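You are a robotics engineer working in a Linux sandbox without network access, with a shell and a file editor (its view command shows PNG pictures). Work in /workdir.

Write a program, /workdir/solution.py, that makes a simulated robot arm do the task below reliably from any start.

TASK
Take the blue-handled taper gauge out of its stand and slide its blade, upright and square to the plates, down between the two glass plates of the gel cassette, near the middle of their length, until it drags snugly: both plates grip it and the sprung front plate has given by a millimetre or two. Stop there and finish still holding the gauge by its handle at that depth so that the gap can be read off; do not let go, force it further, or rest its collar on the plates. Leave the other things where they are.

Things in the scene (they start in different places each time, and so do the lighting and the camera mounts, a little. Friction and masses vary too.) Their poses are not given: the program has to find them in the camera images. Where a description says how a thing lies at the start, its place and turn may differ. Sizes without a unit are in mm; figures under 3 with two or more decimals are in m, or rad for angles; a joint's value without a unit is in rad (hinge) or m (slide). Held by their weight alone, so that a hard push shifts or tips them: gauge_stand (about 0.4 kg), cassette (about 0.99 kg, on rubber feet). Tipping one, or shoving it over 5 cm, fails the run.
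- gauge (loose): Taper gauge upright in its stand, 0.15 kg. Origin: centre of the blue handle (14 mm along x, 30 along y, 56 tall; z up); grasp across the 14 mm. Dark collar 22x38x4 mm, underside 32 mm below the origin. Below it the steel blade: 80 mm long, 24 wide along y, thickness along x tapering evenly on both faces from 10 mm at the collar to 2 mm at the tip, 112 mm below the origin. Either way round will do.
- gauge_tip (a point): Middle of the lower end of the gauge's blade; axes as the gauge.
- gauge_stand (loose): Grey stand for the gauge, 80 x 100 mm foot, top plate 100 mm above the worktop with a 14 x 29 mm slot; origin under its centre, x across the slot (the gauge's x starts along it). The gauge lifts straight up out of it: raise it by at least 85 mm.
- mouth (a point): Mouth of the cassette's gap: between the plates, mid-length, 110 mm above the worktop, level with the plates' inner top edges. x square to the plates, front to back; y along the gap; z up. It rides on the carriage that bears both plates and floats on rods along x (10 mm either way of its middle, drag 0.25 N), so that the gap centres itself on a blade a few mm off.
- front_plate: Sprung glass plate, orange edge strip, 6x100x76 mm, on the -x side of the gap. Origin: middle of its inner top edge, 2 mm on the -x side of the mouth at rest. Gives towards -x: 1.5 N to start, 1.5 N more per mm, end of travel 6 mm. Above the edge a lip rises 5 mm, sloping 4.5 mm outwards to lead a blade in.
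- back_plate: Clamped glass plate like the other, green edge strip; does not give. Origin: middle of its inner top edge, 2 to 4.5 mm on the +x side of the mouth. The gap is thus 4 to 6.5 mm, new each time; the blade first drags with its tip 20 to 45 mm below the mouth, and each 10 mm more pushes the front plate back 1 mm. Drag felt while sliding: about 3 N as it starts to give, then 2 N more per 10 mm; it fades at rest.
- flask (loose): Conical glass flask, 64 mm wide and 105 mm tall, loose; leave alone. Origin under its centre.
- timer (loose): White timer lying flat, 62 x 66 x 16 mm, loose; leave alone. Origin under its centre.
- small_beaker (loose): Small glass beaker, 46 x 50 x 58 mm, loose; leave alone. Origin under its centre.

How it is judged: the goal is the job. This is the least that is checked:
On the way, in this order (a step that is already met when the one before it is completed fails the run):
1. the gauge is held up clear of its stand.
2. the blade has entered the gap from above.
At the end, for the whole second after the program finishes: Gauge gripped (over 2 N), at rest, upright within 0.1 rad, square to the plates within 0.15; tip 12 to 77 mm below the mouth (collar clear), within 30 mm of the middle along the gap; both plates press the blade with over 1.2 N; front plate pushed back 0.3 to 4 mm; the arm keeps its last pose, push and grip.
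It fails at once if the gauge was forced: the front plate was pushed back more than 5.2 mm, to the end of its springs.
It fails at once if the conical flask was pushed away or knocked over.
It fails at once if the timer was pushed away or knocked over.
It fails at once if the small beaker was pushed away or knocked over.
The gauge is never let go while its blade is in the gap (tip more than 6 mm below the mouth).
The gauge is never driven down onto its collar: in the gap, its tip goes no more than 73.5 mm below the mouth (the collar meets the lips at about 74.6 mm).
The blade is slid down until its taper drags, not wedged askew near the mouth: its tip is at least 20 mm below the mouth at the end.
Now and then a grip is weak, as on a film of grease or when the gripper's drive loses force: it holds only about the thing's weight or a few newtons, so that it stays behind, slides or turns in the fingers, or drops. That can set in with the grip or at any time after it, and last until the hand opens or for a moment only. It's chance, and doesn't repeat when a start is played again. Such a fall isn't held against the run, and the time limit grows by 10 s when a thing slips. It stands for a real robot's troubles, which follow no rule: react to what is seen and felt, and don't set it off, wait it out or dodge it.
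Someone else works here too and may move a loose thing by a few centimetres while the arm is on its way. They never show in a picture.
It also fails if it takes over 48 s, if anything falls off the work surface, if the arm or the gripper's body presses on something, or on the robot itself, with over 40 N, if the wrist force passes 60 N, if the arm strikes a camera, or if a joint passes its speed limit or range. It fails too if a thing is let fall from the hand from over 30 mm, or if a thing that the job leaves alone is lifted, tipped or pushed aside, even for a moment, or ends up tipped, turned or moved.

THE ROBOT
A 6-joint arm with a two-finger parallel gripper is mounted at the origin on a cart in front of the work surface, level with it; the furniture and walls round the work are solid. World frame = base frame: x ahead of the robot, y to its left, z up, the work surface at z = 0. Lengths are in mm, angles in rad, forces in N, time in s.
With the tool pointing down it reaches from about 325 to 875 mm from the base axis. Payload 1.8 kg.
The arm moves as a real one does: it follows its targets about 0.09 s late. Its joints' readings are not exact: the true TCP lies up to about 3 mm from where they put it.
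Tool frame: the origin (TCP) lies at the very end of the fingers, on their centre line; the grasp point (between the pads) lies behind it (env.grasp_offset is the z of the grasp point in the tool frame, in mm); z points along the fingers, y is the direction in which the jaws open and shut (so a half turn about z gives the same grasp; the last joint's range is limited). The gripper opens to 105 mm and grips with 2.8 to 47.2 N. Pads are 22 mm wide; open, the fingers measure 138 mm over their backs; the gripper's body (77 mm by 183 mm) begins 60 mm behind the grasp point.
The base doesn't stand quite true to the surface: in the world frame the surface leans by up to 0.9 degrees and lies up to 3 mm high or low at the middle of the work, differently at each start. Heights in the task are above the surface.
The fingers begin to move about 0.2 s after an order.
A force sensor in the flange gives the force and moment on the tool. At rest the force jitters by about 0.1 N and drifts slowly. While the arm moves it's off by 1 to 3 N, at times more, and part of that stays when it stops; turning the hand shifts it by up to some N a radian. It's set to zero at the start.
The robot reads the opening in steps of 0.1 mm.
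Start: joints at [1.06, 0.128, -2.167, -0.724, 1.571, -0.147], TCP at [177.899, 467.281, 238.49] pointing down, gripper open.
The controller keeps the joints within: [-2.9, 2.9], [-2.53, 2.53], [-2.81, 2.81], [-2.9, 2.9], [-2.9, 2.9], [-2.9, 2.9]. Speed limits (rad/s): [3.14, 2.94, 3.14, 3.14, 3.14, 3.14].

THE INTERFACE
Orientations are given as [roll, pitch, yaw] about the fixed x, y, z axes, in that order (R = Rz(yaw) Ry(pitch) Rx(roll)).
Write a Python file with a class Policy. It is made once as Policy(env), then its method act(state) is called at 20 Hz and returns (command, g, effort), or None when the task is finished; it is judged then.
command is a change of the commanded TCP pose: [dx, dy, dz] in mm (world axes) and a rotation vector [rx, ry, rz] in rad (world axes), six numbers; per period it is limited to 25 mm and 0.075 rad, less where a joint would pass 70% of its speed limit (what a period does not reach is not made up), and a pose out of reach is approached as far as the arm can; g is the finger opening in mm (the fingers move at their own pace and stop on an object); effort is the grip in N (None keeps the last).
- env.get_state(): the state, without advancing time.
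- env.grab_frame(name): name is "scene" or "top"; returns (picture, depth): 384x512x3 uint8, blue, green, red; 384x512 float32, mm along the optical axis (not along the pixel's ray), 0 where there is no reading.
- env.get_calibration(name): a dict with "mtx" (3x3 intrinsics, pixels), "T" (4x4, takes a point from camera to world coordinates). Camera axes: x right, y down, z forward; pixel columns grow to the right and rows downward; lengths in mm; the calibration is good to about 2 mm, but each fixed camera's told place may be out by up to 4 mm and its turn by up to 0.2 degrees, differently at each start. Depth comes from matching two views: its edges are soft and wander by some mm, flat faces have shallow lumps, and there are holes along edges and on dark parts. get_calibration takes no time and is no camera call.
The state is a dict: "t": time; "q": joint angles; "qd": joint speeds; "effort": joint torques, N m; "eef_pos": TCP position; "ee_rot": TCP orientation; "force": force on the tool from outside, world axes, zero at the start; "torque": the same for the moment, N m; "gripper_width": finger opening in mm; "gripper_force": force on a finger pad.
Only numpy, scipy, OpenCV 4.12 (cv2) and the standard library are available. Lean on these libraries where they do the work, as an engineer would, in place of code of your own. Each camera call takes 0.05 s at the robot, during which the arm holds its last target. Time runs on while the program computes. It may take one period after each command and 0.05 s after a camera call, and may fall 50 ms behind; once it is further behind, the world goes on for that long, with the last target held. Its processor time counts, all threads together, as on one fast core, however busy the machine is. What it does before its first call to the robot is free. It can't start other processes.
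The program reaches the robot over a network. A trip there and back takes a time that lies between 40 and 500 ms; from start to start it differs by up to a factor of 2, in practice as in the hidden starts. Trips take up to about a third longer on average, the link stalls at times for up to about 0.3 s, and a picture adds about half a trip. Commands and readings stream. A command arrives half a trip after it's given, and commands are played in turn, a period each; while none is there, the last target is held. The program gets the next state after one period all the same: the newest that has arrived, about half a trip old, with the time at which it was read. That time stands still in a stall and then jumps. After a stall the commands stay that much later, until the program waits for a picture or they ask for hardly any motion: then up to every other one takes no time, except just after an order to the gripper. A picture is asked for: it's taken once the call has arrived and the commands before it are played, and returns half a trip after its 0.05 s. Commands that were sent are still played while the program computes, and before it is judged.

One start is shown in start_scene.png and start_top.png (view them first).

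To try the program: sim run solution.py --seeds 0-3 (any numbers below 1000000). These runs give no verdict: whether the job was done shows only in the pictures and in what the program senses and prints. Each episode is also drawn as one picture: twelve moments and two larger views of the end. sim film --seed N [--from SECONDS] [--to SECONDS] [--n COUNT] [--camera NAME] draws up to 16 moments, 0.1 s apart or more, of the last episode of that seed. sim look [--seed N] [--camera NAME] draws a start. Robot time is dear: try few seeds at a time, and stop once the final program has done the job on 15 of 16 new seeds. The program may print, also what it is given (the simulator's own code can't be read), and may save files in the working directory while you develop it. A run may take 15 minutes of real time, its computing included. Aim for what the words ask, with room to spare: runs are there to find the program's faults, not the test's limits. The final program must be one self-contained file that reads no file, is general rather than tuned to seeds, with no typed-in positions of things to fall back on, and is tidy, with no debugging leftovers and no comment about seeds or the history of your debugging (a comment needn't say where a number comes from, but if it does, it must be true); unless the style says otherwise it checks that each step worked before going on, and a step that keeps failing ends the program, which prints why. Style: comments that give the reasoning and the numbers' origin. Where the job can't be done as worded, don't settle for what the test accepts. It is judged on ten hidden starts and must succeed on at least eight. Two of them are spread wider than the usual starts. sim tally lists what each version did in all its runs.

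View /workdir/start_scene.png

View /workdir/start_top.png

```bash
cd /workdir; ls -la; sim --help; sim run --help; sim look --help; sim film --help; python3 -V; nproc
```

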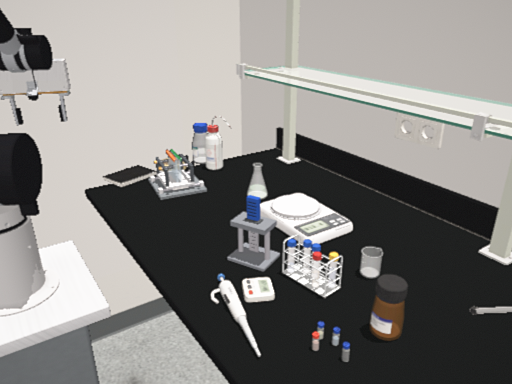

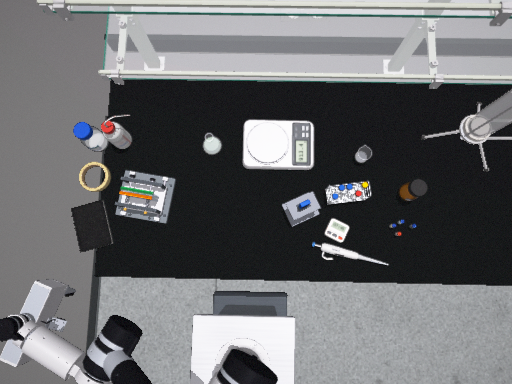

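```text
total 564
drwxr-xr-x  3 agent agent   4096 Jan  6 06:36 .
drwxr-xr-x 23 root  root    4096 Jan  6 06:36 ..
drwxr-xr-x  2 agent agent   4096 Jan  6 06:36 pics
-rw-r--r--  1 agent agent 249377 Jan  1  1970 start_scene.png
-rw-r--r--  1 agent agent 314039 Jan  1  1970 start_top.png
usage: sim [-h] {run,look,film,tally} ...

positional arguments:
  {run,look,film,tally}

options:
  -h, --help            show this help message and exit
usage: sim run [-h] [--seeds SEEDS] [--film] program

positional arguments:
  program

options:
  -h, --help     show this help message and exit
  --seeds SEEDS
  --film
usage: sim look [-h] [--seed SEED] [--camera CAMERA]

options:
  -h, --help       show this help message and exit
  --seed SEED
  --camera CAMERA
usage: sim film [-h] [--seed SEED] [--from START] [--to STOP] [--n N]
                [--camera CAMERA]

options:
  -h, --help       show this help message and exit
  --seed SEED
  --from START
  --to STOP
  --n N
  --camera CAMERA
Python 3.13.15
4
```

```bash
cd /workdir; mkdir -p data; cat > cap.py <<'E'
import numpy as np, pickle, time, os
class Policy:
    def __init__(s, env):
        s.env=env; s.n=0
    def act(s, st):
        e=s.env
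        d={'st':st,'go':e.grasp_offset,'fr':{}}
        print(st, e.grasp_offset, [a for a in dir(e) if not a.startswith('_')])
        for c in ('top','scene'):
            d[c]=e.get_calibration(c)
            d['fr'][c]=[]
            for i in range(3):
                d['fr'][c].append(e.grab_frame(c)); print(e.get_state()['t'])
            print(d[c])
        k=len(os.listdir('data'))
        pickle.dump(d,open('data/c%02d_%d.pkl'%(k,int(abs(d['top']['T'][0,3])*1000)),'wb'))
        return None
E
sim run cap.py --seeds 0-5; ls data pics
```

```text
seed 0: ran (2.46 s)
  peaks (forces smoothed over 0.04 s; joint_speed as a share of its limit): {'wrist_N': 0.01, 'joint_speed': 0.0}
  printed:
    {'t': 0.0, 'q': array([ 1.06029646,  0.12880833, -2.16788056, -0.72374026,  1.57080632,
           -0.1467132 ]), 'qd': array([ 2.70246721e-04, -2.44461675e-04, -3.86974734e-04,  4.90753311e-04,
           -6.38134727e-04,  2.85800773e-05]), 'effort': array([-2.98702861e-02, -1.68252825e+01,  1.91689453e+01, -3.28603524e+00,
           -1.16780828e-02,  1.58962236e-03]), 'eef_pos': array([177.62146345, 466.78403404, 237.58698072]), 'ee_rot': array([-3.14126813e+00,  2.12772588e-03,  1.20701000e+00]), 'force': array([0., 0., 0.]), 'torque': array([-5.14734371e-05, -7.24247704e-04,  4.38104968e-04]), 'gripper_force': 0.0, 'gripper_width': 105.375} -11.5 ['PlanningError', 'get_calibration', 'get_state', 'grab_frame', 'grasp_offset']
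    0.15
    0.35
    0.5333
    {'mtx': array([[431.31550651,   0.        , 255.61138848],
           [  0.        , 431.31550651, 186.37114658],
           [  0.        ,   0.        ,   1.        ]]), 'T': array([[ 4.01057598e-03, -9.83455607e-01,  1.81104899e-01,
             3.33705131e+02],
           [-9.99975044e-01, -2.89085975e-03,  6.44622904e-03,
            -2.92387227e+01],
           [-5.81603122e-03, -1.81126233e-01, -9.83442658e-01,
             1.39755540e+03],
           [ 0.00000000e+00,  0.00000000e+00,  0.00000000e+00,
             1.00000000e+00]])}
    0.7333
    0.9167
    1.1083
    {'mtx': array([[441.89128937,   0.        , 253.10038974],
           [  0.        , 441.89128937, 194.28332969],
           [  0.        ,   0.        ,   1.        ]]), 'T': array([[ 8.38341690e-01, -2.39017703e-01,  4.89952802e-01,
            -1.75436967e+01],
           [-5.44120631e-01, -3.11803607e-01,  7.78916715e-01,
            -9.48017624e+02],
           [-3.34058335e-02, -9.19591783e-01, -3.91452427e-01,
             5.55862297e+02],
           [ 0.00000000e+00,  0.00000000e+00,  0.00000000e+00,
             1.00000000e+00]])}
seed 1: ran (2.64 s)
  peaks (forces smoothed over 0.04 s; joint_speed as a share of its limit): {'wrist_N': 0.01, 'joint_speed': 0.0}
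  printed:
    {'t': 0.0, 'q': array([ 1.06030899,  0.12880167, -2.16789807, -0.7237459 ,  1.57081076,
           -0.1466971 ]), 'qd': array([-7.95253414e-05,  2.38195725e-04, -8.74263567e-04,  9.52336551e-04,
            4.64950612e-04,  2.84948258e-04]), 'effort': array([-2.20251119e-01, -1.65386457e+01,  1.93495582e+01, -3.29647604e+00,
           -1.24511266e-02,  3.67909005e-03]), 'eef_pos': array([177.61182316, 466.78145675, 237.58365131]), 'ee_rot': array([-3.14126300e+00,  2.13224087e-03,  1.20700643e+00]), 'force': array([0., 0., 0.]), 'torque': array([0.00839444, 0.00559597, 0.00316312]), 'gripper_force': 0.0, 'gripper_width': 105.375} -11.5 ['PlanningError', 'get_calibration', 'get_state', 'grab_frame', 'grasp_offset']
    0.1667
    0.3917
    0.6083
    {'mtx': array([[431.31550651,   0.        , 255.61138848],
           [  0.        , 431.31550651, 186.37114658],
           [  0.        ,   0.        ,   1.        ]]), 'T': array([[-1.90880722e-02, -9.89289805e-01,  1.44711188e-01,
             3.52895127e+02],
           [-9.99799147e-01,  1.80024634e-02, -8.80778383e-03,
            -2.78724436e+01],
           [ 6.10829288e-03, -1.44850246e-01, -9.89434735e-01,
             1.39439116e+03],
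           [ 0.00000000e+00,  0.00000000e+00,  0.00000000e+00,
             1.00000000e+00]])}
    0.8333
    1.0583
    1.2833
    {'mtx': array([[441.89128937,   0.        , 253.10038974],
           [  0.        , 441.89128937, 194.28332969],
           [  0.        ,   0.        ,   1.        ]]), 'T': array([[ 8.38124831e-01, -2.31286830e-01,  4.94017378e-01,
             4.68592505e+00],
           [-5.45331760e-01, -3.34271550e-01,  7.68684462e-01,
            -9.25078030e+02],
           [-1.26506378e-02, -9.13656901e-01, -4.06289340e-01,
             5.72780993e+02],
           [ 0.00000000e+00,  0.00000000e+00,  0.00000000e+00,
             1.00000000e+00]])}
seed 2: ran (2.34 s)
  peaks (forces smoothed over 0.04 s; joint_speed as a share of its limit): {'wrist_N': 0.01, 'joint_speed': 0.0}
  printed:
    {'t': 0.0, 'q': array([ 1.06030871,  0.12881696, -2.16788287, -0.72374061,  1.57080037,
           -0.14669241]), 'qd': array([-0.00014285, -0.00032034,  0.00037195, -0.00062689,  0.00083895,
           -0.00052422]), 'effort': array([ 1.43695774e-02, -1.69010991e+01,  1.26176485e+01, -3.28346393e+00,
           -9.96182937e-03, -2.98067774e-03]), 'eef_pos': array([177.61625394, 466.78448699, 237.58177065]), 'ee_rot': array([-3.14127251e+00,  2.13906629e-03,  1.20700146e+00]), 'force': array([0., 0., 0.]), 'torque': array([-0.00012886,  0.00121953,  0.00091964]), 'gripper_force': 0.0, 'gripper_width': 105.375} -11.5 ['PlanningError', 'get_calibration', 'get_state', 'grab_frame', 'grasp_offset']
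    0.1333
    0.3
    0.475
    {'mtx': array([[431.31550651,   0.        , 255.61138848],
           [  0.        , 431.31550651, 186.37114658],
           [  0.        ,   0.        ,   1.        ]]), 'T': array([[-2.86821201e-02, -9.83538771e-01,  1.78406340e-01,
             3.16368340e+02],
           [-9.99428725e-01,  3.14089306e-02,  1.24780671e-02,
            -5.03405382e+01],
           [-1.78762151e-02, -1.77946523e-01, -9.83877775e-01,
             1.41714347e+03],
           [ 0.00000000e+00,  0.00000000e+00,  0.00000000e+00,
             1.00000000e+00]])}
    0.65
    0.825
    1.0
    {'mtx': array([[441.89128937,   0.        , 253.10038974],
           [  0.        , 441.89128937, 194.28332969],
           [  0.        ,   0.        ,   1.        ]]), 'T': array([[ 8.41944706e-01, -2.12985336e-01,  4.95748282e-01,
            -2.32054338e+01],
           [-5.39561631e-01, -3.34959845e-01,  7.72447505e-01,
            -9.51139348e+02],
           [ 1.53577614e-03, -9.17844839e-01, -3.96936384e-01,
             5.59567253e+02],
           [ 0.00000000e+00,  0.00000000e+00,  0.00000000e+00,
             1.00000000e+00]])}
seed 3: ran (2.65 s)
  peaks (forces smoothed over 0.04 s; joint_speed as a share of its limit): {'wrist_N': 0.01, 'joint_speed': 0.0}
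  printed:
    {'t': 0.0, 'q': array([ 1.06029465,  0.12881633, -2.16788874, -0.72374137,  1.57080878,
           -0.14670051]), 'qd': array([-2.72813967e-04,  4.21473973e-04,  2.38335662e-06,  1.28091721e-03,
           -3.43030186e-04, -5.10350391e-04]), 'effort': array([ 2.44409924e-01, -2.58450993e+01,  1.91180162e+01, -3.27776698e+00,
            3.53143544e-03, -4.24508252e-04]), 'eef_pos': array([177.62008987, 466.78084134, 237.57962968]), 'ee_rot': array([-3.14126352e+00,  2.14227198e-03,  1.20699550e+00]), 'force': array([0., 0., 0.]), 'torque': array([-0.00660848,  0.00103507,  0.00503781]), 'gripper_force': 0.0, 'gripper_width': 105.375} -11.5 ['PlanningError', 'get_calibration', 'get_state', 'grab_frame', 'grasp_offset']
    0.1667
    0.3917
    0.6167
    {'mtx': array([[431.31550651,   0.        , 255.61138848],
           [  0.        , 431.31550651, 186.37114658],
           [  0.        ,   0.        ,   1.        ]]), 'T': array([[-1.23016848e-02, -9.83809316e-01,  1.78795689e-01,
             3.14584692e+02],
           [-9.99870272e-01,  1.39620792e-02,  8.03114834e-03,
            -4.22285506e+01],
           [-1.03974781e-02, -1.78673698e-01, -9.83853446e-01,
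             1.40788703e+03],
           [ 0.00000000e+00,  0.00000000e+00,  0.00000000e+00,
             1.00000000e+00]])}
    0.8417
    1.075
    1.2917
    {'mtx': array([[441.89128937,   0.        , 253.10038974],
           [  0.        , 441.89128937, 194.28332969],
           [  0.        ,   0.        ,   1.        ]]), 'T': array([[ 8.53520682e-01, -1.74809781e-01,  4.90860454e-01,
            -2.12546543e+01],
           [-5.19924007e-01, -3.47867001e-01,  7.80171505e-01,
            -9.36482429e+02],
           [ 3.43725437e-02, -9.21102649e-01, -3.87799482e-01,
             5.60444230e+02],
           [ 0.00000000e+00,  0.00000000e+00,  0.00000000e+00,
             1.00000000e+00]])}
seed 4: ran (2.2 s)
  peaks (forces smoothed over 0.04 s; joint_speed as a share of its limit): {'wrist_N': 0.01, 'joint_speed': 0.0}
  printed:
    {'t': 0.0, 'q': array([ 1.060308  ,  0.12880186, -2.16789597, -0.7237362 ,  1.57080986,
           -0.14670069]), 'qd': array([-1.50509132e-04,  1.64113802e-04, -2.87493523e-04, -9.24298595e-04,
           -3.27542537e-04,  4.73577846e-05]), 'effort': array([-1.52646899e-01, -2.52809469e+01,  1.27686164e+01, -3.29507865e+00,
           -1.69852153e-02, -2.36489607e-03]), 'eef_pos': array([177.61187023, 466.78013577, 237.58252328]), 'ee_rot': array([-3.14126276e+00,  2.14006118e-03,  1.20700903e+00]), 'force': array([0., 0., 0.]), 'torque': array([ 0.00117229, -0.00219258,  0.01026019]), 'gripper_force': 0.0, 'gripper_width': 105.375} -11.5 ['PlanningError', 'get_calibration', 'get_state', 'grab_frame', 'grasp_offset']
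    0.1167
    0.2667
    0.4167
    {'mtx': array([[431.31550651,   0.        , 255.61138848],
           [  0.        , 431.31550651, 186.37114658],
           [  0.        ,   0.        ,   1.        ]]), 'T': array([[-3.11584429e-02, -9.84185832e-01,  1.74377173e-01,
             3.49632332e+02],
           [-9.99493405e-01,  2.95476028e-02, -1.18268124e-02,
            -2.68376670e+01],
           [ 6.48735379e-03, -1.74657340e-01, -9.84607906e-01,
             1.39418426e+03],
           [ 0.00000000e+00,  0.00000000e+00,  0.00000000e+00,
             1.00000000e+00]])}
    0.5667
    0.7167
    0.8667
    {'mtx': array([[441.89128937,   0.        , 253.10038974],
           [  0.        , 441.89128937, 194.28332969],
           [  0.        ,   0.        ,   1.        ]]), 'T': array([[ 8.39388829e-01, -2.35575022e-01,  4.89827318e-01,
            -8.92119418e-01],
           [-5.43528268e-01, -3.60738287e-01,  7.57921441e-01,
            -9.21052471e+02],
           [-1.84789280e-03, -9.02425785e-01, -4.30841372e-01,
             5.95384860e+02],
           [ 0.00000000e+00,  0.00000000e+00,  0.00000000e+00,
             1.00000000e+00]])}
seed 5: ran (2.64 s)
  peaks (forces smoothed over 0.04 s; joint_speed as a share of its limit): {'wrist_N': 0.01, 'joint_speed': 0.0}
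  printed:
    {'t': 0.0, 'q': array([ 1.06030509,  0.12881126, -2.16788555, -0.72375086,  1.5708113 ,
           -0.14670798]), 'qd': array([ 5.03651078e-05,  5.91649251e-04, -1.32138386e-04, -3.54883718e-04,
            1.62143863e-04, -2.20098459e-04]), 'effort': array([-4.18394858e-02, -2.58540683e+01,  1.91115000e+01, -3.27919216e+00,
           -1.79603908e-02,  1.76835947e-03]), 'eef_pos': array([177.61651215, 466.78612639, 237.58547932]), 'ee_rot': array([-3.14126360e+00,  2.12433975e-03,  1.20701341e+00]), 'force': array([0., 0., 0.]), 'torque': array([-0.00987431, -0.0034729 , -0.00084242]), 'gripper_force': 0.0, 'gripper_width': 105.375} -11.5 ['PlanningError', 'get_calibration', 'get_state', 'grab_frame', 'grasp_offset']
    0.1667
    0.3833
    0.6083
    {'mtx': array([[431.31550651,   0.        , 255.61138848],
           [  0.        , 431.31550651, 186.37114658],
           [  0.        ,   0.        ,   1.        ]]), 'T': array([[-1.82761095e-02, -9.82045706e-01,  1.87755733e-01,
             3.11560249e+02],
           [-9.99757903e-01,  2.02508393e-02,  8.60460980e-03,
            -4.82536121e+01],
           [-1.22523313e-02, -1.87553019e-01, -9.82178062e-01,
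             1.41787731e+03],
           [ 0.00000000e+00,  0.00000000e+00,  0.00000000e+00,
             1.00000000e+00]])}
    0.8333
    1.0583
    1.2833
    {'mtx': array([[441.89128937,   0.        , 253.10038974],
           [  0.        , 441.89128937, 194.28332969],
           [  0.        ,   0.        ,   1.        ]]), 'T': array([[ 8.30203484e-01, -2.23165403e-01,  5.10841832e-01,
            -1.15882274e+01],
           [-5.57078733e-01, -2.98216835e-01,  7.75067742e-01,
            -9.24121874e+02],
           [-2.06266702e-02, -9.28043060e-01, -3.71901356e-01,
             5.50608971e+02],
           [ 0.00000000e+00,  0.00000000e+00,  0.00000000e+00,
             1.00000000e+00]])}
6 run
data:
c00_314584.pkl
c01_333705.pkl
c02_352895.pkl
c03_316368.pkl
c04_349632.pkl
c05_311560.pkl

pics:
```

```bash
cd /workdir; cat > v.py <<'E'
import pickle,glob,cv2,numpy as np
fs=sorted(glob.glob('data/c*.pkl'))
D=[pickle.load(open(f,'rb')) for f in fs]
for c in ('top','scene'):
    ims=[d['fr'][c][0][0] for d in D]
    cv2.imwrite(f'pics/all_{c}.png',np.vstack([np.hstack(ims[:3]),np.hstack(ims[3:6])]))
E
python3 v.py; python3 -c "import matplotlib; print('mpl')"; ls -R pics
```

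View /workdir/pics/all_top.png

View /workdir/pics/all_scene.png

```text
pics:
all_scene.png
all_top.png
Traceback (most recent call last):
  File "<string>", line 1, in <module>
    import matplotlib; print('mpl')
    ^^^^^^^^^^^^^^^^^
ModuleNotFoundError: No module named 'matplotlib'
```

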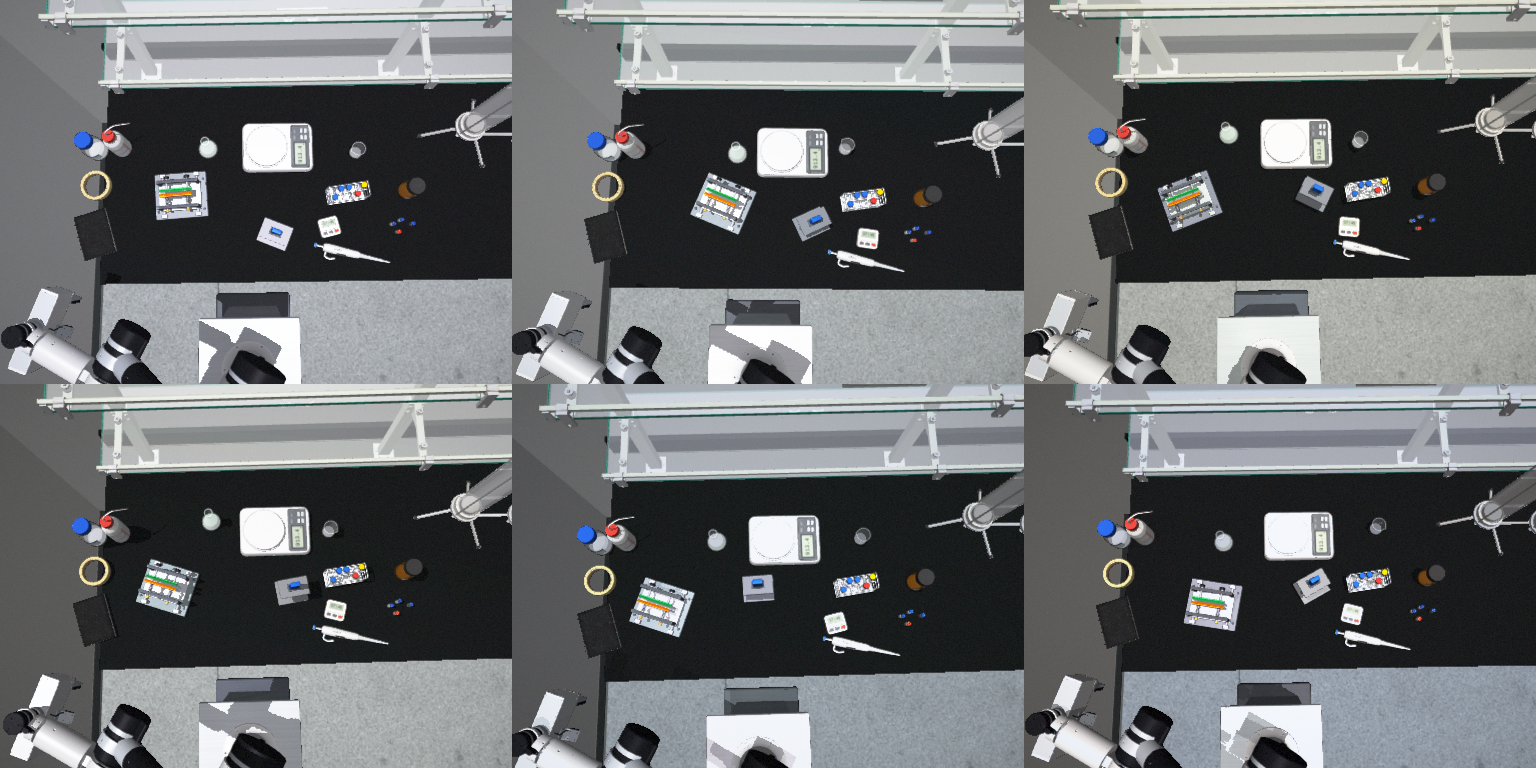

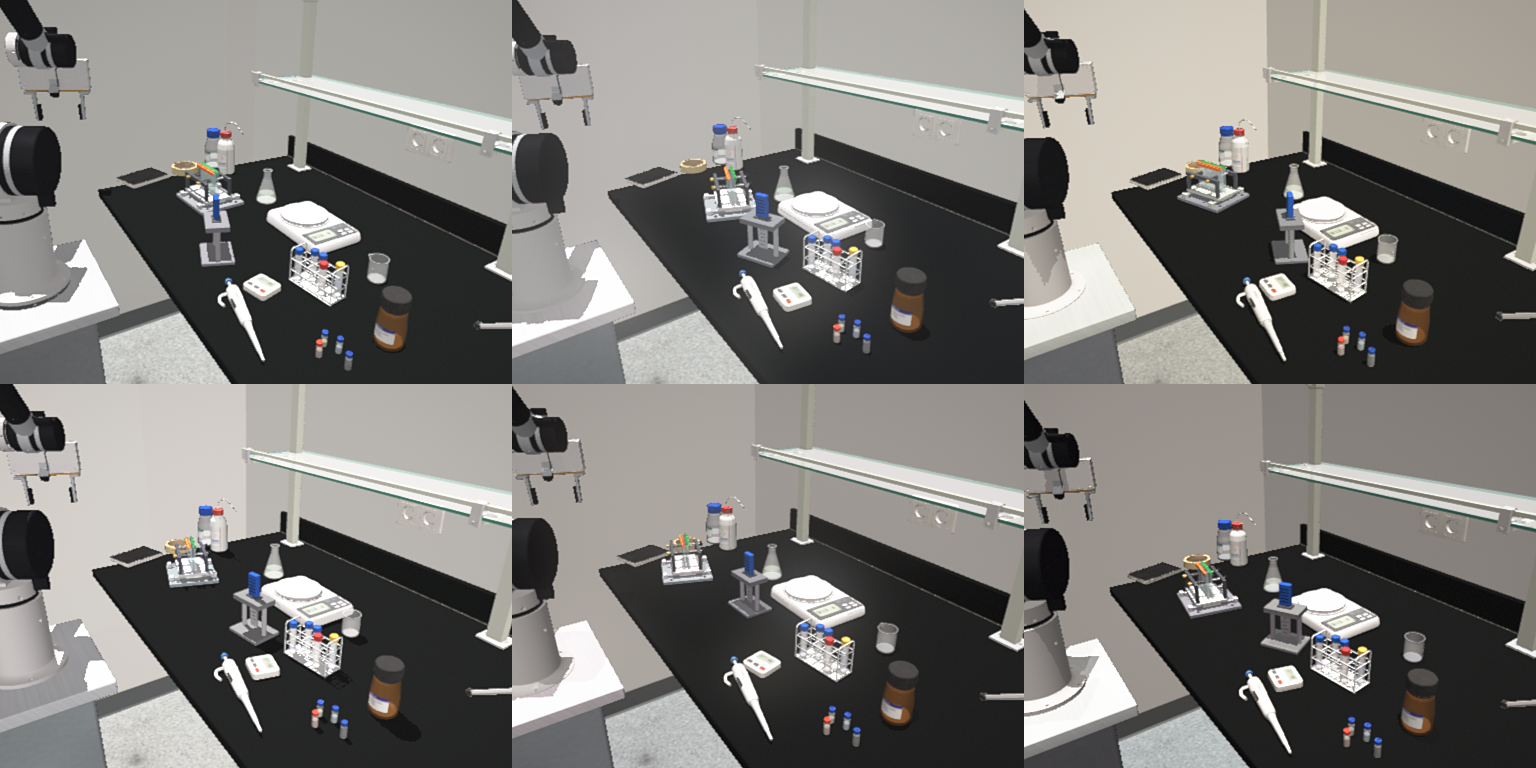

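```bash
cd /workdir; cat > v2.py <<'E'
import pickle,glob,cv2,numpy as np
fs=sorted(glob.glob('data/c*.pkl'))
D=[pickle.load(open(f,'rb')) for f in fs]
def cloud(dep,cal):
    K,T=cal['mtx'],cal['T']; v,u=np.indices(dep.shape)
    P=np.dstack([(u-K[0,2])/K[0,0]*dep,(v-K[1,2])/K[1,1]*dep,dep]); return P@T[:3,:3].T+T[:3,3]
def crop(d,c,u,v,h=32,z=8):
    im,dep=d['fr'][c][0]; P=cloud(dep,d[c])
    zz=cv2.applyColorMap(np.clip((P[...,2]+10)/190*255,0,255).astype(np.uint8),cv2.COLORMAP_TURBO); zz[dep==0]=0
    return [cv2.resize(a[v-h:v+h,u-h:u+h],None,fx=z,fy=z,interpolation=cv2.INTER_NEAREST) for a in (im,zz)]
if __name__=='__main__':
  for nm,c,L in (('a','top',[(0,181,195),(1,211,203),(3,167,203)]),('b','top',[(0,275,233),(1,300,222),(3,292,205)]),('c','scene',[(0,208,185),(1,217,190),(3,192,175)]),('d','scene',[(0,217,222),(1,250,222),(3,254,215)])):
    cs=[crop(D[i],c,u,v) for i,u,v in L]
    cv2.imwrite(f'pics/{nm}.png',np.vstack([np.hstack([x[0] for x in cs]),np.hstack([x[1] for x in cs])]))
  d=D[0]
  a,b=d['fr']['top'][:2]
  print(np.std(a[0].astype(float)-b[0]),np.std((a[1]-b[1])[(a[1]>0)&(b[1]>0)]), np.median(abs(a[1]-b[1])))
E
python3 v2.py
```

View /workdir/pics/a.png

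View /workdir/pics/b.png

View /workdir/pics/c.png

View /workdir/pics/d.png

```text
2.5233714037680706 6.981346 3.7207031
```

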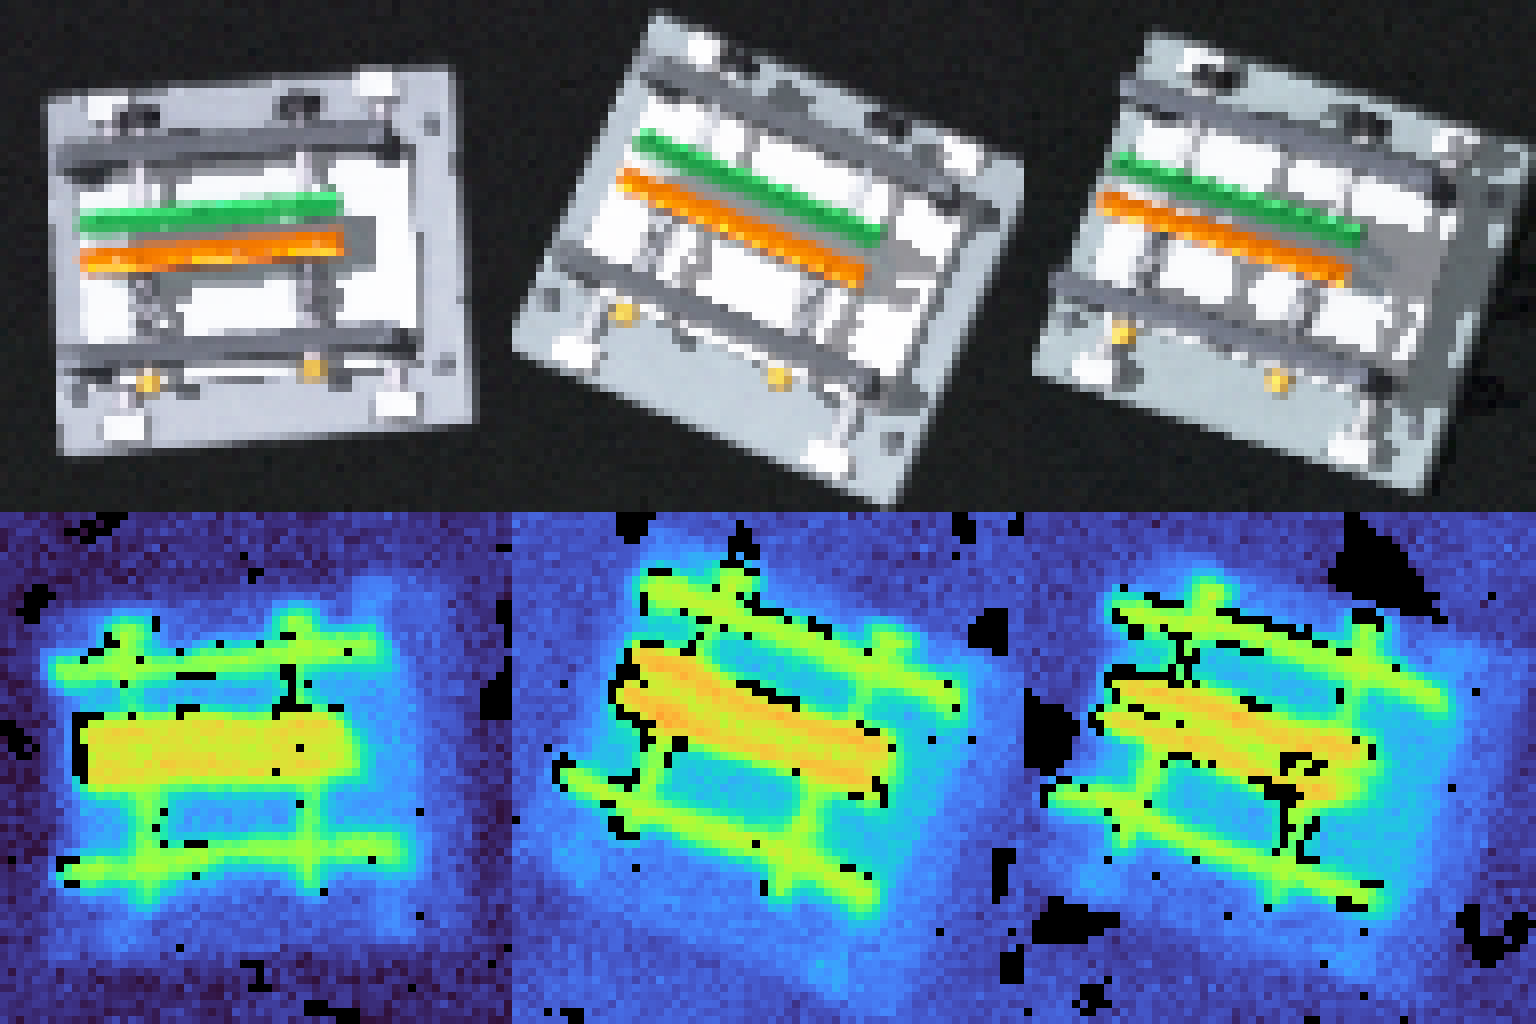

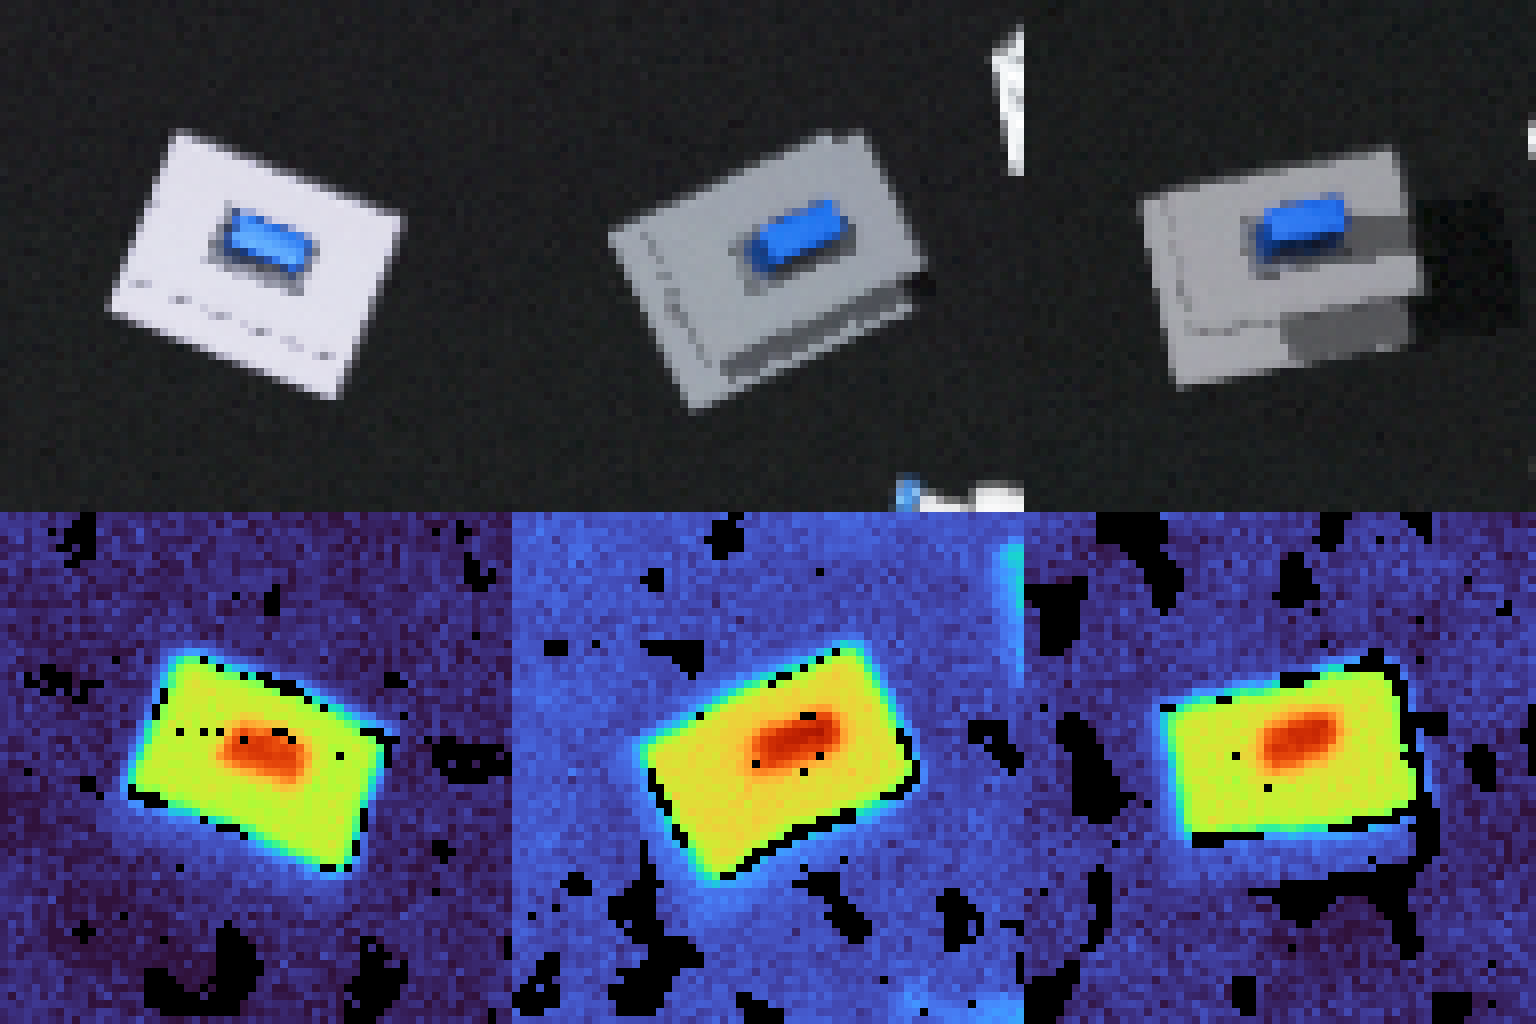

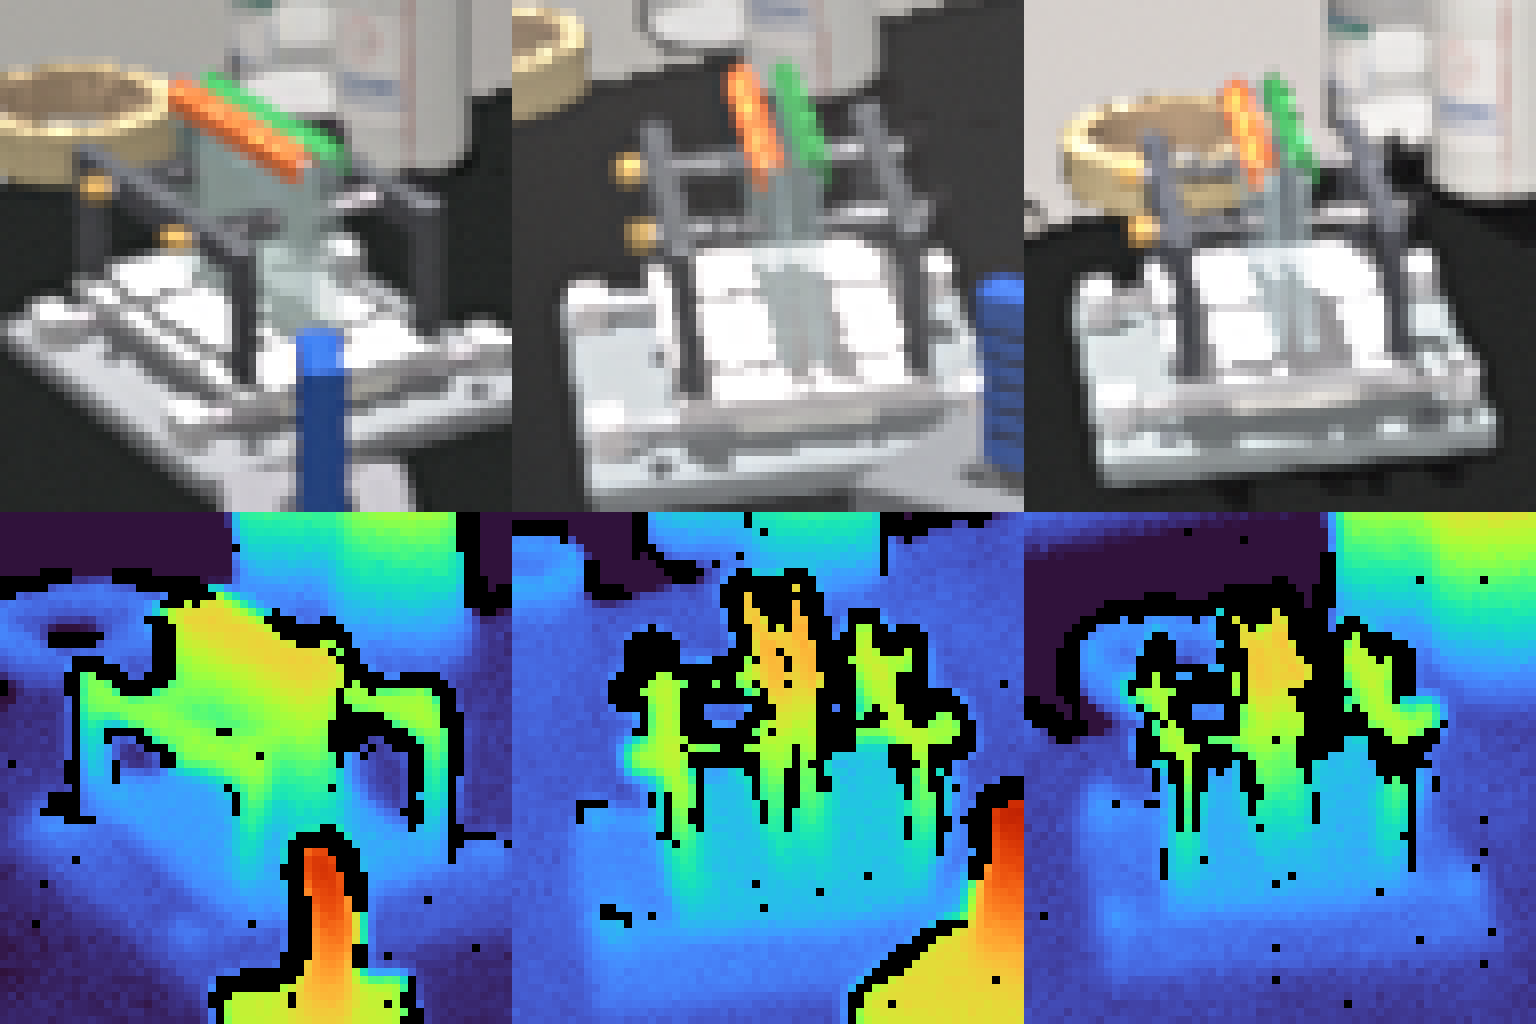

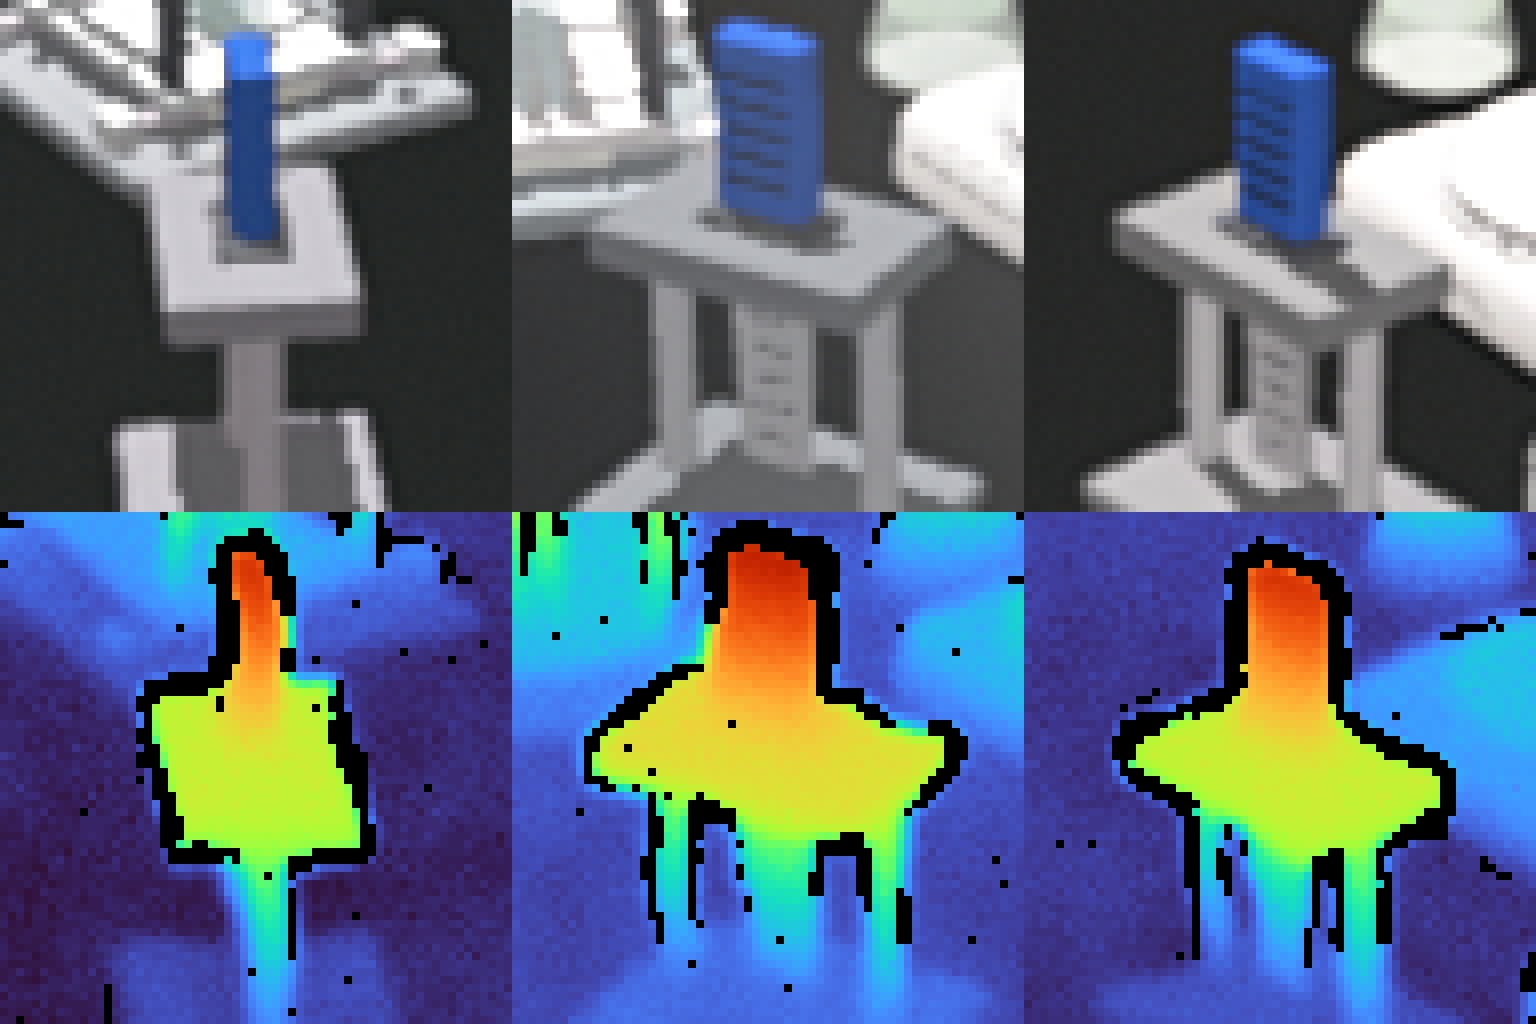

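```bash
cd /workdir; cat > per.py <<'E'
import cv2, numpy as np
from scipy.optimize import least_squares
from scipy.spatial.transform import Rotation as Rot
UP=np.array([0,0,1.])
class View:
    def __init__(s,cal,im,dep):
        s.K=cal['mtx']; s.R=cal['T'][:3,:3]; s.c=cal['T'][:3,3]; s.im=im; s.dep=dep
        s.hsv=cv2.cvtColor(im,cv2.COLOR_BGR2HSV)
    def project(s,P):
        q=(np.asarray(P)-s.c)@s.R@s.K.T
        return q[...,:2]/q[...,2:]
    def rays(s,uv):
        uv=np.asarray(uv,float)
        return np.concatenate([uv,np.ones_like(uv[...,:1])],-1)@np.linalg.inv(s.K).T@s.R.T
    def on_plane(s,uv,z):
        r=s.rays(uv); return s.c+r*((z-s.c[2])/r[...,2:])
    def points(s,uv):
        d=s.dep[uv[:,1],uv[:,0]]
        return (s.c+s.rays(uv)*d[:,None])[d>0]
    def blobs(s,lo,hi,minpx):
        m=cv2.inRange(s.hsv,lo,hi)
        n,lab,st,_=cv2.connectedComponentsWithStats(m)
        for i in range(1,n):
            if st[i,4]>=minpx:
                x,y,w,h=st[i,:4]
                yield np.argwhere(lab[y:y+h,x:x+w]==i)[:,::-1]+(x,y)
E
cat > t1.py <<'E'
from per import *
from v2 import D,cloud
np.set_printoptions(precision=1,suppress=True,linewidth=170)
for d in D:
    print('---')
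    for c in ('top','scene'):
        v=View(d[c],*d['fr'][c][0])
        P=cloud(v.dep,d[c]); m=(v.dep>0)&(abs(P[...,2])<20)&(P[...,0]>300)&(P[...,0]<750)&(abs(P[...,1])<400)&(v.hsv[...,2]<70)
        Q=P[m]; A=np.c_[Q[:,:2]-[480,0],np.ones(len(Q))]; k=np.linalg.lstsq(A,Q[:,2],rcond=None)[0]
        print(c,'plane',k*[1000,1000,1],np.std(A@k-Q[:,2]))
        for nm,lo,hi in (('blue',(100,130,50),(120,255,255)),('or',(5,130,130),(24,255,255)),('gr',(55,100,70),(85,255,255))):
            for b in v.blobs(lo,hi,25):
                p=v.points(b)
                if len(p)==0: continue
                if nm=='blue' and not(115<np.percentile(p[:,2],80)<185): continue
                if nm!='blue' and not(90<np.percentile(p[:,2],80)<135): continue
                print('  ',nm,len(b),np.median(p,0),np.percentile(p[:,2],80).round(),np.median(v.hsv[b[:,1],b[:,0]],0), v.on_plane(b,160 if nm=='blue' else 112).mean(0))
E
python3 t1.py
```

```text
---
top plane [13.3  0.1 -4.1] 3.660422358239275
   blue 266 [695.3 495.1 141.5] 145.0 [111. 204. 235.] [690.4 486.4 160. ]
   blue 52 [410.4 -89.7 145.7] 151.0 [107.5 174.  246.5] [409.9 -89.  160. ]
   or 111 [531.  215.2 102.4] 107.0 [ 15. 225. 244.] [529.8 214.2 112. ]
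   gr 98 [546.  220.3 101.5] 105.0 [ 70. 185. 179.] [544.5 215.3 112. ]
scene plane [19.3  1.5 -4.4] 2.2917487932677196
   blue 110 [687.7 478.4 136.6] 143.0 [112. 172. 124.] [648.1 405.1 160. ]
   blue 134 [406.1 -99.3 126.9] 145.0 [110.  180.5 124. ] [ 377.6 -151.9  160. ]
   or 77 [528.4 215.2 106.1] 108.0 [ 11. 166. 242.] [520.3 201.8 112. ]
   gr 37 [557.9 248.8  93.9] 105.0 [ 67. 141. 213.] [540.  201.2 112. ]
---
top plane [0.7 6.8 7.4] 3.456630982033201
   blue 270 [698.4 491.6 152.9] 157.0 [111. 204. 229.] [699.  491.2 160. ]
   blue 64 [ 467.4 -158.6  150.9] 159.0 [108. 213. 233.] [ 466.5 -158.1  160. ]
   or 105 [532.1 125.5 107.9] 113.0 [ 16. 255. 243.] [530.8 123.8 112. ]
   gr 103 [545.6 118.3 110.4] 115.0 [ 70. 184. 161.] [546.  118.2 112. ]
scene plane [-3.3 12.6  6.7] 2.076076355770548
   blue 43 [709.3 505.6 149.2] 152.0 [113. 154. 214.] [692.5 478.  160. ]
   blue 222 [ 463.6 -168.8  138.2] 155.0 [112. 141. 146.] [ 444.4 -198.9  160. ]
   or 48 [536.3 137.2 111.9] 117.0 [ 12. 153. 255.] [538.  143.6 112. ]
   gr 37 [539.8 110.2 117.7] 118.0 [ 66. 127. 191.] [553.1 133.8 112. ]
---
top plane [-11.9   0.5   2.2] 3.4897231557171837
   blue 275 [695.  500.  140.4] 145.0 [110. 204. 222.] [691.5 492.6 160. ]
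   blue 74 [ 526.8 -148.9  144.6] 156.0 [108. 203. 202.] [ 525.7 -147.5  160. ]
   or 113 [509.4 247.  109.4] 112.0 [ 15. 252. 236.] [508.2 248.2 112. ]
   gr 94 [523.  253.7 109.3] 112.0 [ 69.  190.5 157.5] [521.8 253.9 112. ]
scene plane [-11.4   1.8   1.3] 2.2294421421579194
   blue 115 [696.9 483.5 133.1] 140.0 [111. 175. 142.] [657.9 408.1 160. ]
   blue 156 [ 529.9 -164.3  126.7] 145.0 [110. 181. 164.] [ 500.7 -202.6  160. ]
   or 108 [515.3 239.  110.5] 112.0 [ 10.  182.  212.5] [509.6 240.6 112. ]
---
top plane [ 3.3 11.4  0.3] 3.736851235555315
   blue 260 [702.3 494.6 149.7] 153.0 [110. 206. 231.] [698.  491.9 160. ]
   blue 66 [ 499.  -147.4  143.3] 154.0 [109. 206. 222.] [ 496.8 -146.4  160. ]
   or 96 [520.8 265.1 102.7] 108.0 [ 15. 255. 239.] [518.8 261.7 112. ]
   gr 100 [533.  252.5 106.9] 112.0 [ 70.  173.5 155. ] [533.4 256.6 112. ]
scene plane [ 4.1 13.8 -0.4] 2.299810526227556
   blue 111 [692.1 485.9 139. ] 146.0 [112. 173. 150.] [662.  431.7 160. ]
   blue 287 [ 492.8 -153.   129.3] 144.0 [111. 178. 143.] [ 463.3 -196.3  160. ]
   or 36 [511.  248.2 109.3] 111.0 [ 15. 151. 255.] [513.2 266.9 112. ]
   gr 29 [529.3 252.4 108.3] 111.0 [ 67. 136. 196.] [528.9 261.7 112. ]
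---
top plane [-9.9 -3.3  1.7] 3.6513238640090573
   blue 278 [694.9 495.6 139.1] 143.0 [110. 209. 241.] [691.  488.2 160. ]
   blue 74 [535.   -9.8 145.8] 156.0 [108. 196. 228.] [533.7 -10.  160. ]
   or 101 [483.5 303.2  97.6] 104.0 [ 15. 255. 231.] [482.9 301.7 112. ]
   gr 108 [495.9 294.6  98.9] 105.0 [ 71.  196.5 163. ] [496.3 296.7 112. ]
scene plane [-7.  -3.5  5. ] 1.981963291718497
   blue 106 [687.5 481.8 135.5] 142.0 [113. 143. 126.] [656.1 420.9 160. ]
   blue 176 [535.  -16.5 132.9] 151.0 [111. 153. 127.] [513.3 -51.8 160. ]
   or 37 [482.4 311.3 105.6] 110.0 [ 11. 162. 243.] [479.9 299.8 112. ]
   gr 25 [498.4 302.5 105.4] 109.0 [ 66. 130. 180.] [496.9 302.9 112. ]
---
top plane [ 0.4 12.5 -0.1] 3.7879389655689075
   blue 256 [696.6 493.3 147.1] 150.0 [110. 206. 238.] [693.8 488.  160. ]
   blue 61 [ 523.6 -138.7  145.4] 153.0 [108. 198. 240.] [ 521.  -137.8  160. ]
   or 101 [462.  190.6 104.5] 109.0 [ 15. 255. 229.] [460.6 186.2 112. ]
   gr 104 [474.9 186.2 104.8] 110.0 [ 70.  191.5 170.5] [474.7 184.3 112. ]
scene plane [ 2.  11.5 -1. ] 2.6087058216451102
   blue 112 [691.9 482.1 137.8] 143.0 [112.  178.  110.5] [659.3 419.9 160. ]
   blue 282 [ 522.4 -144.8  130.4] 146.0 [110.  184.  111.5] [ 491.4 -192.1  160. ]
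   or 50 [461.4 179.  106.2] 112.0 [ 11.5 160.  236. ] [460.5 190.8 112. ]
   gr 51 [475.1 172.5 110.2] 111.0 [ 67. 143. 194.] [475.1 181.3 112. ]
```

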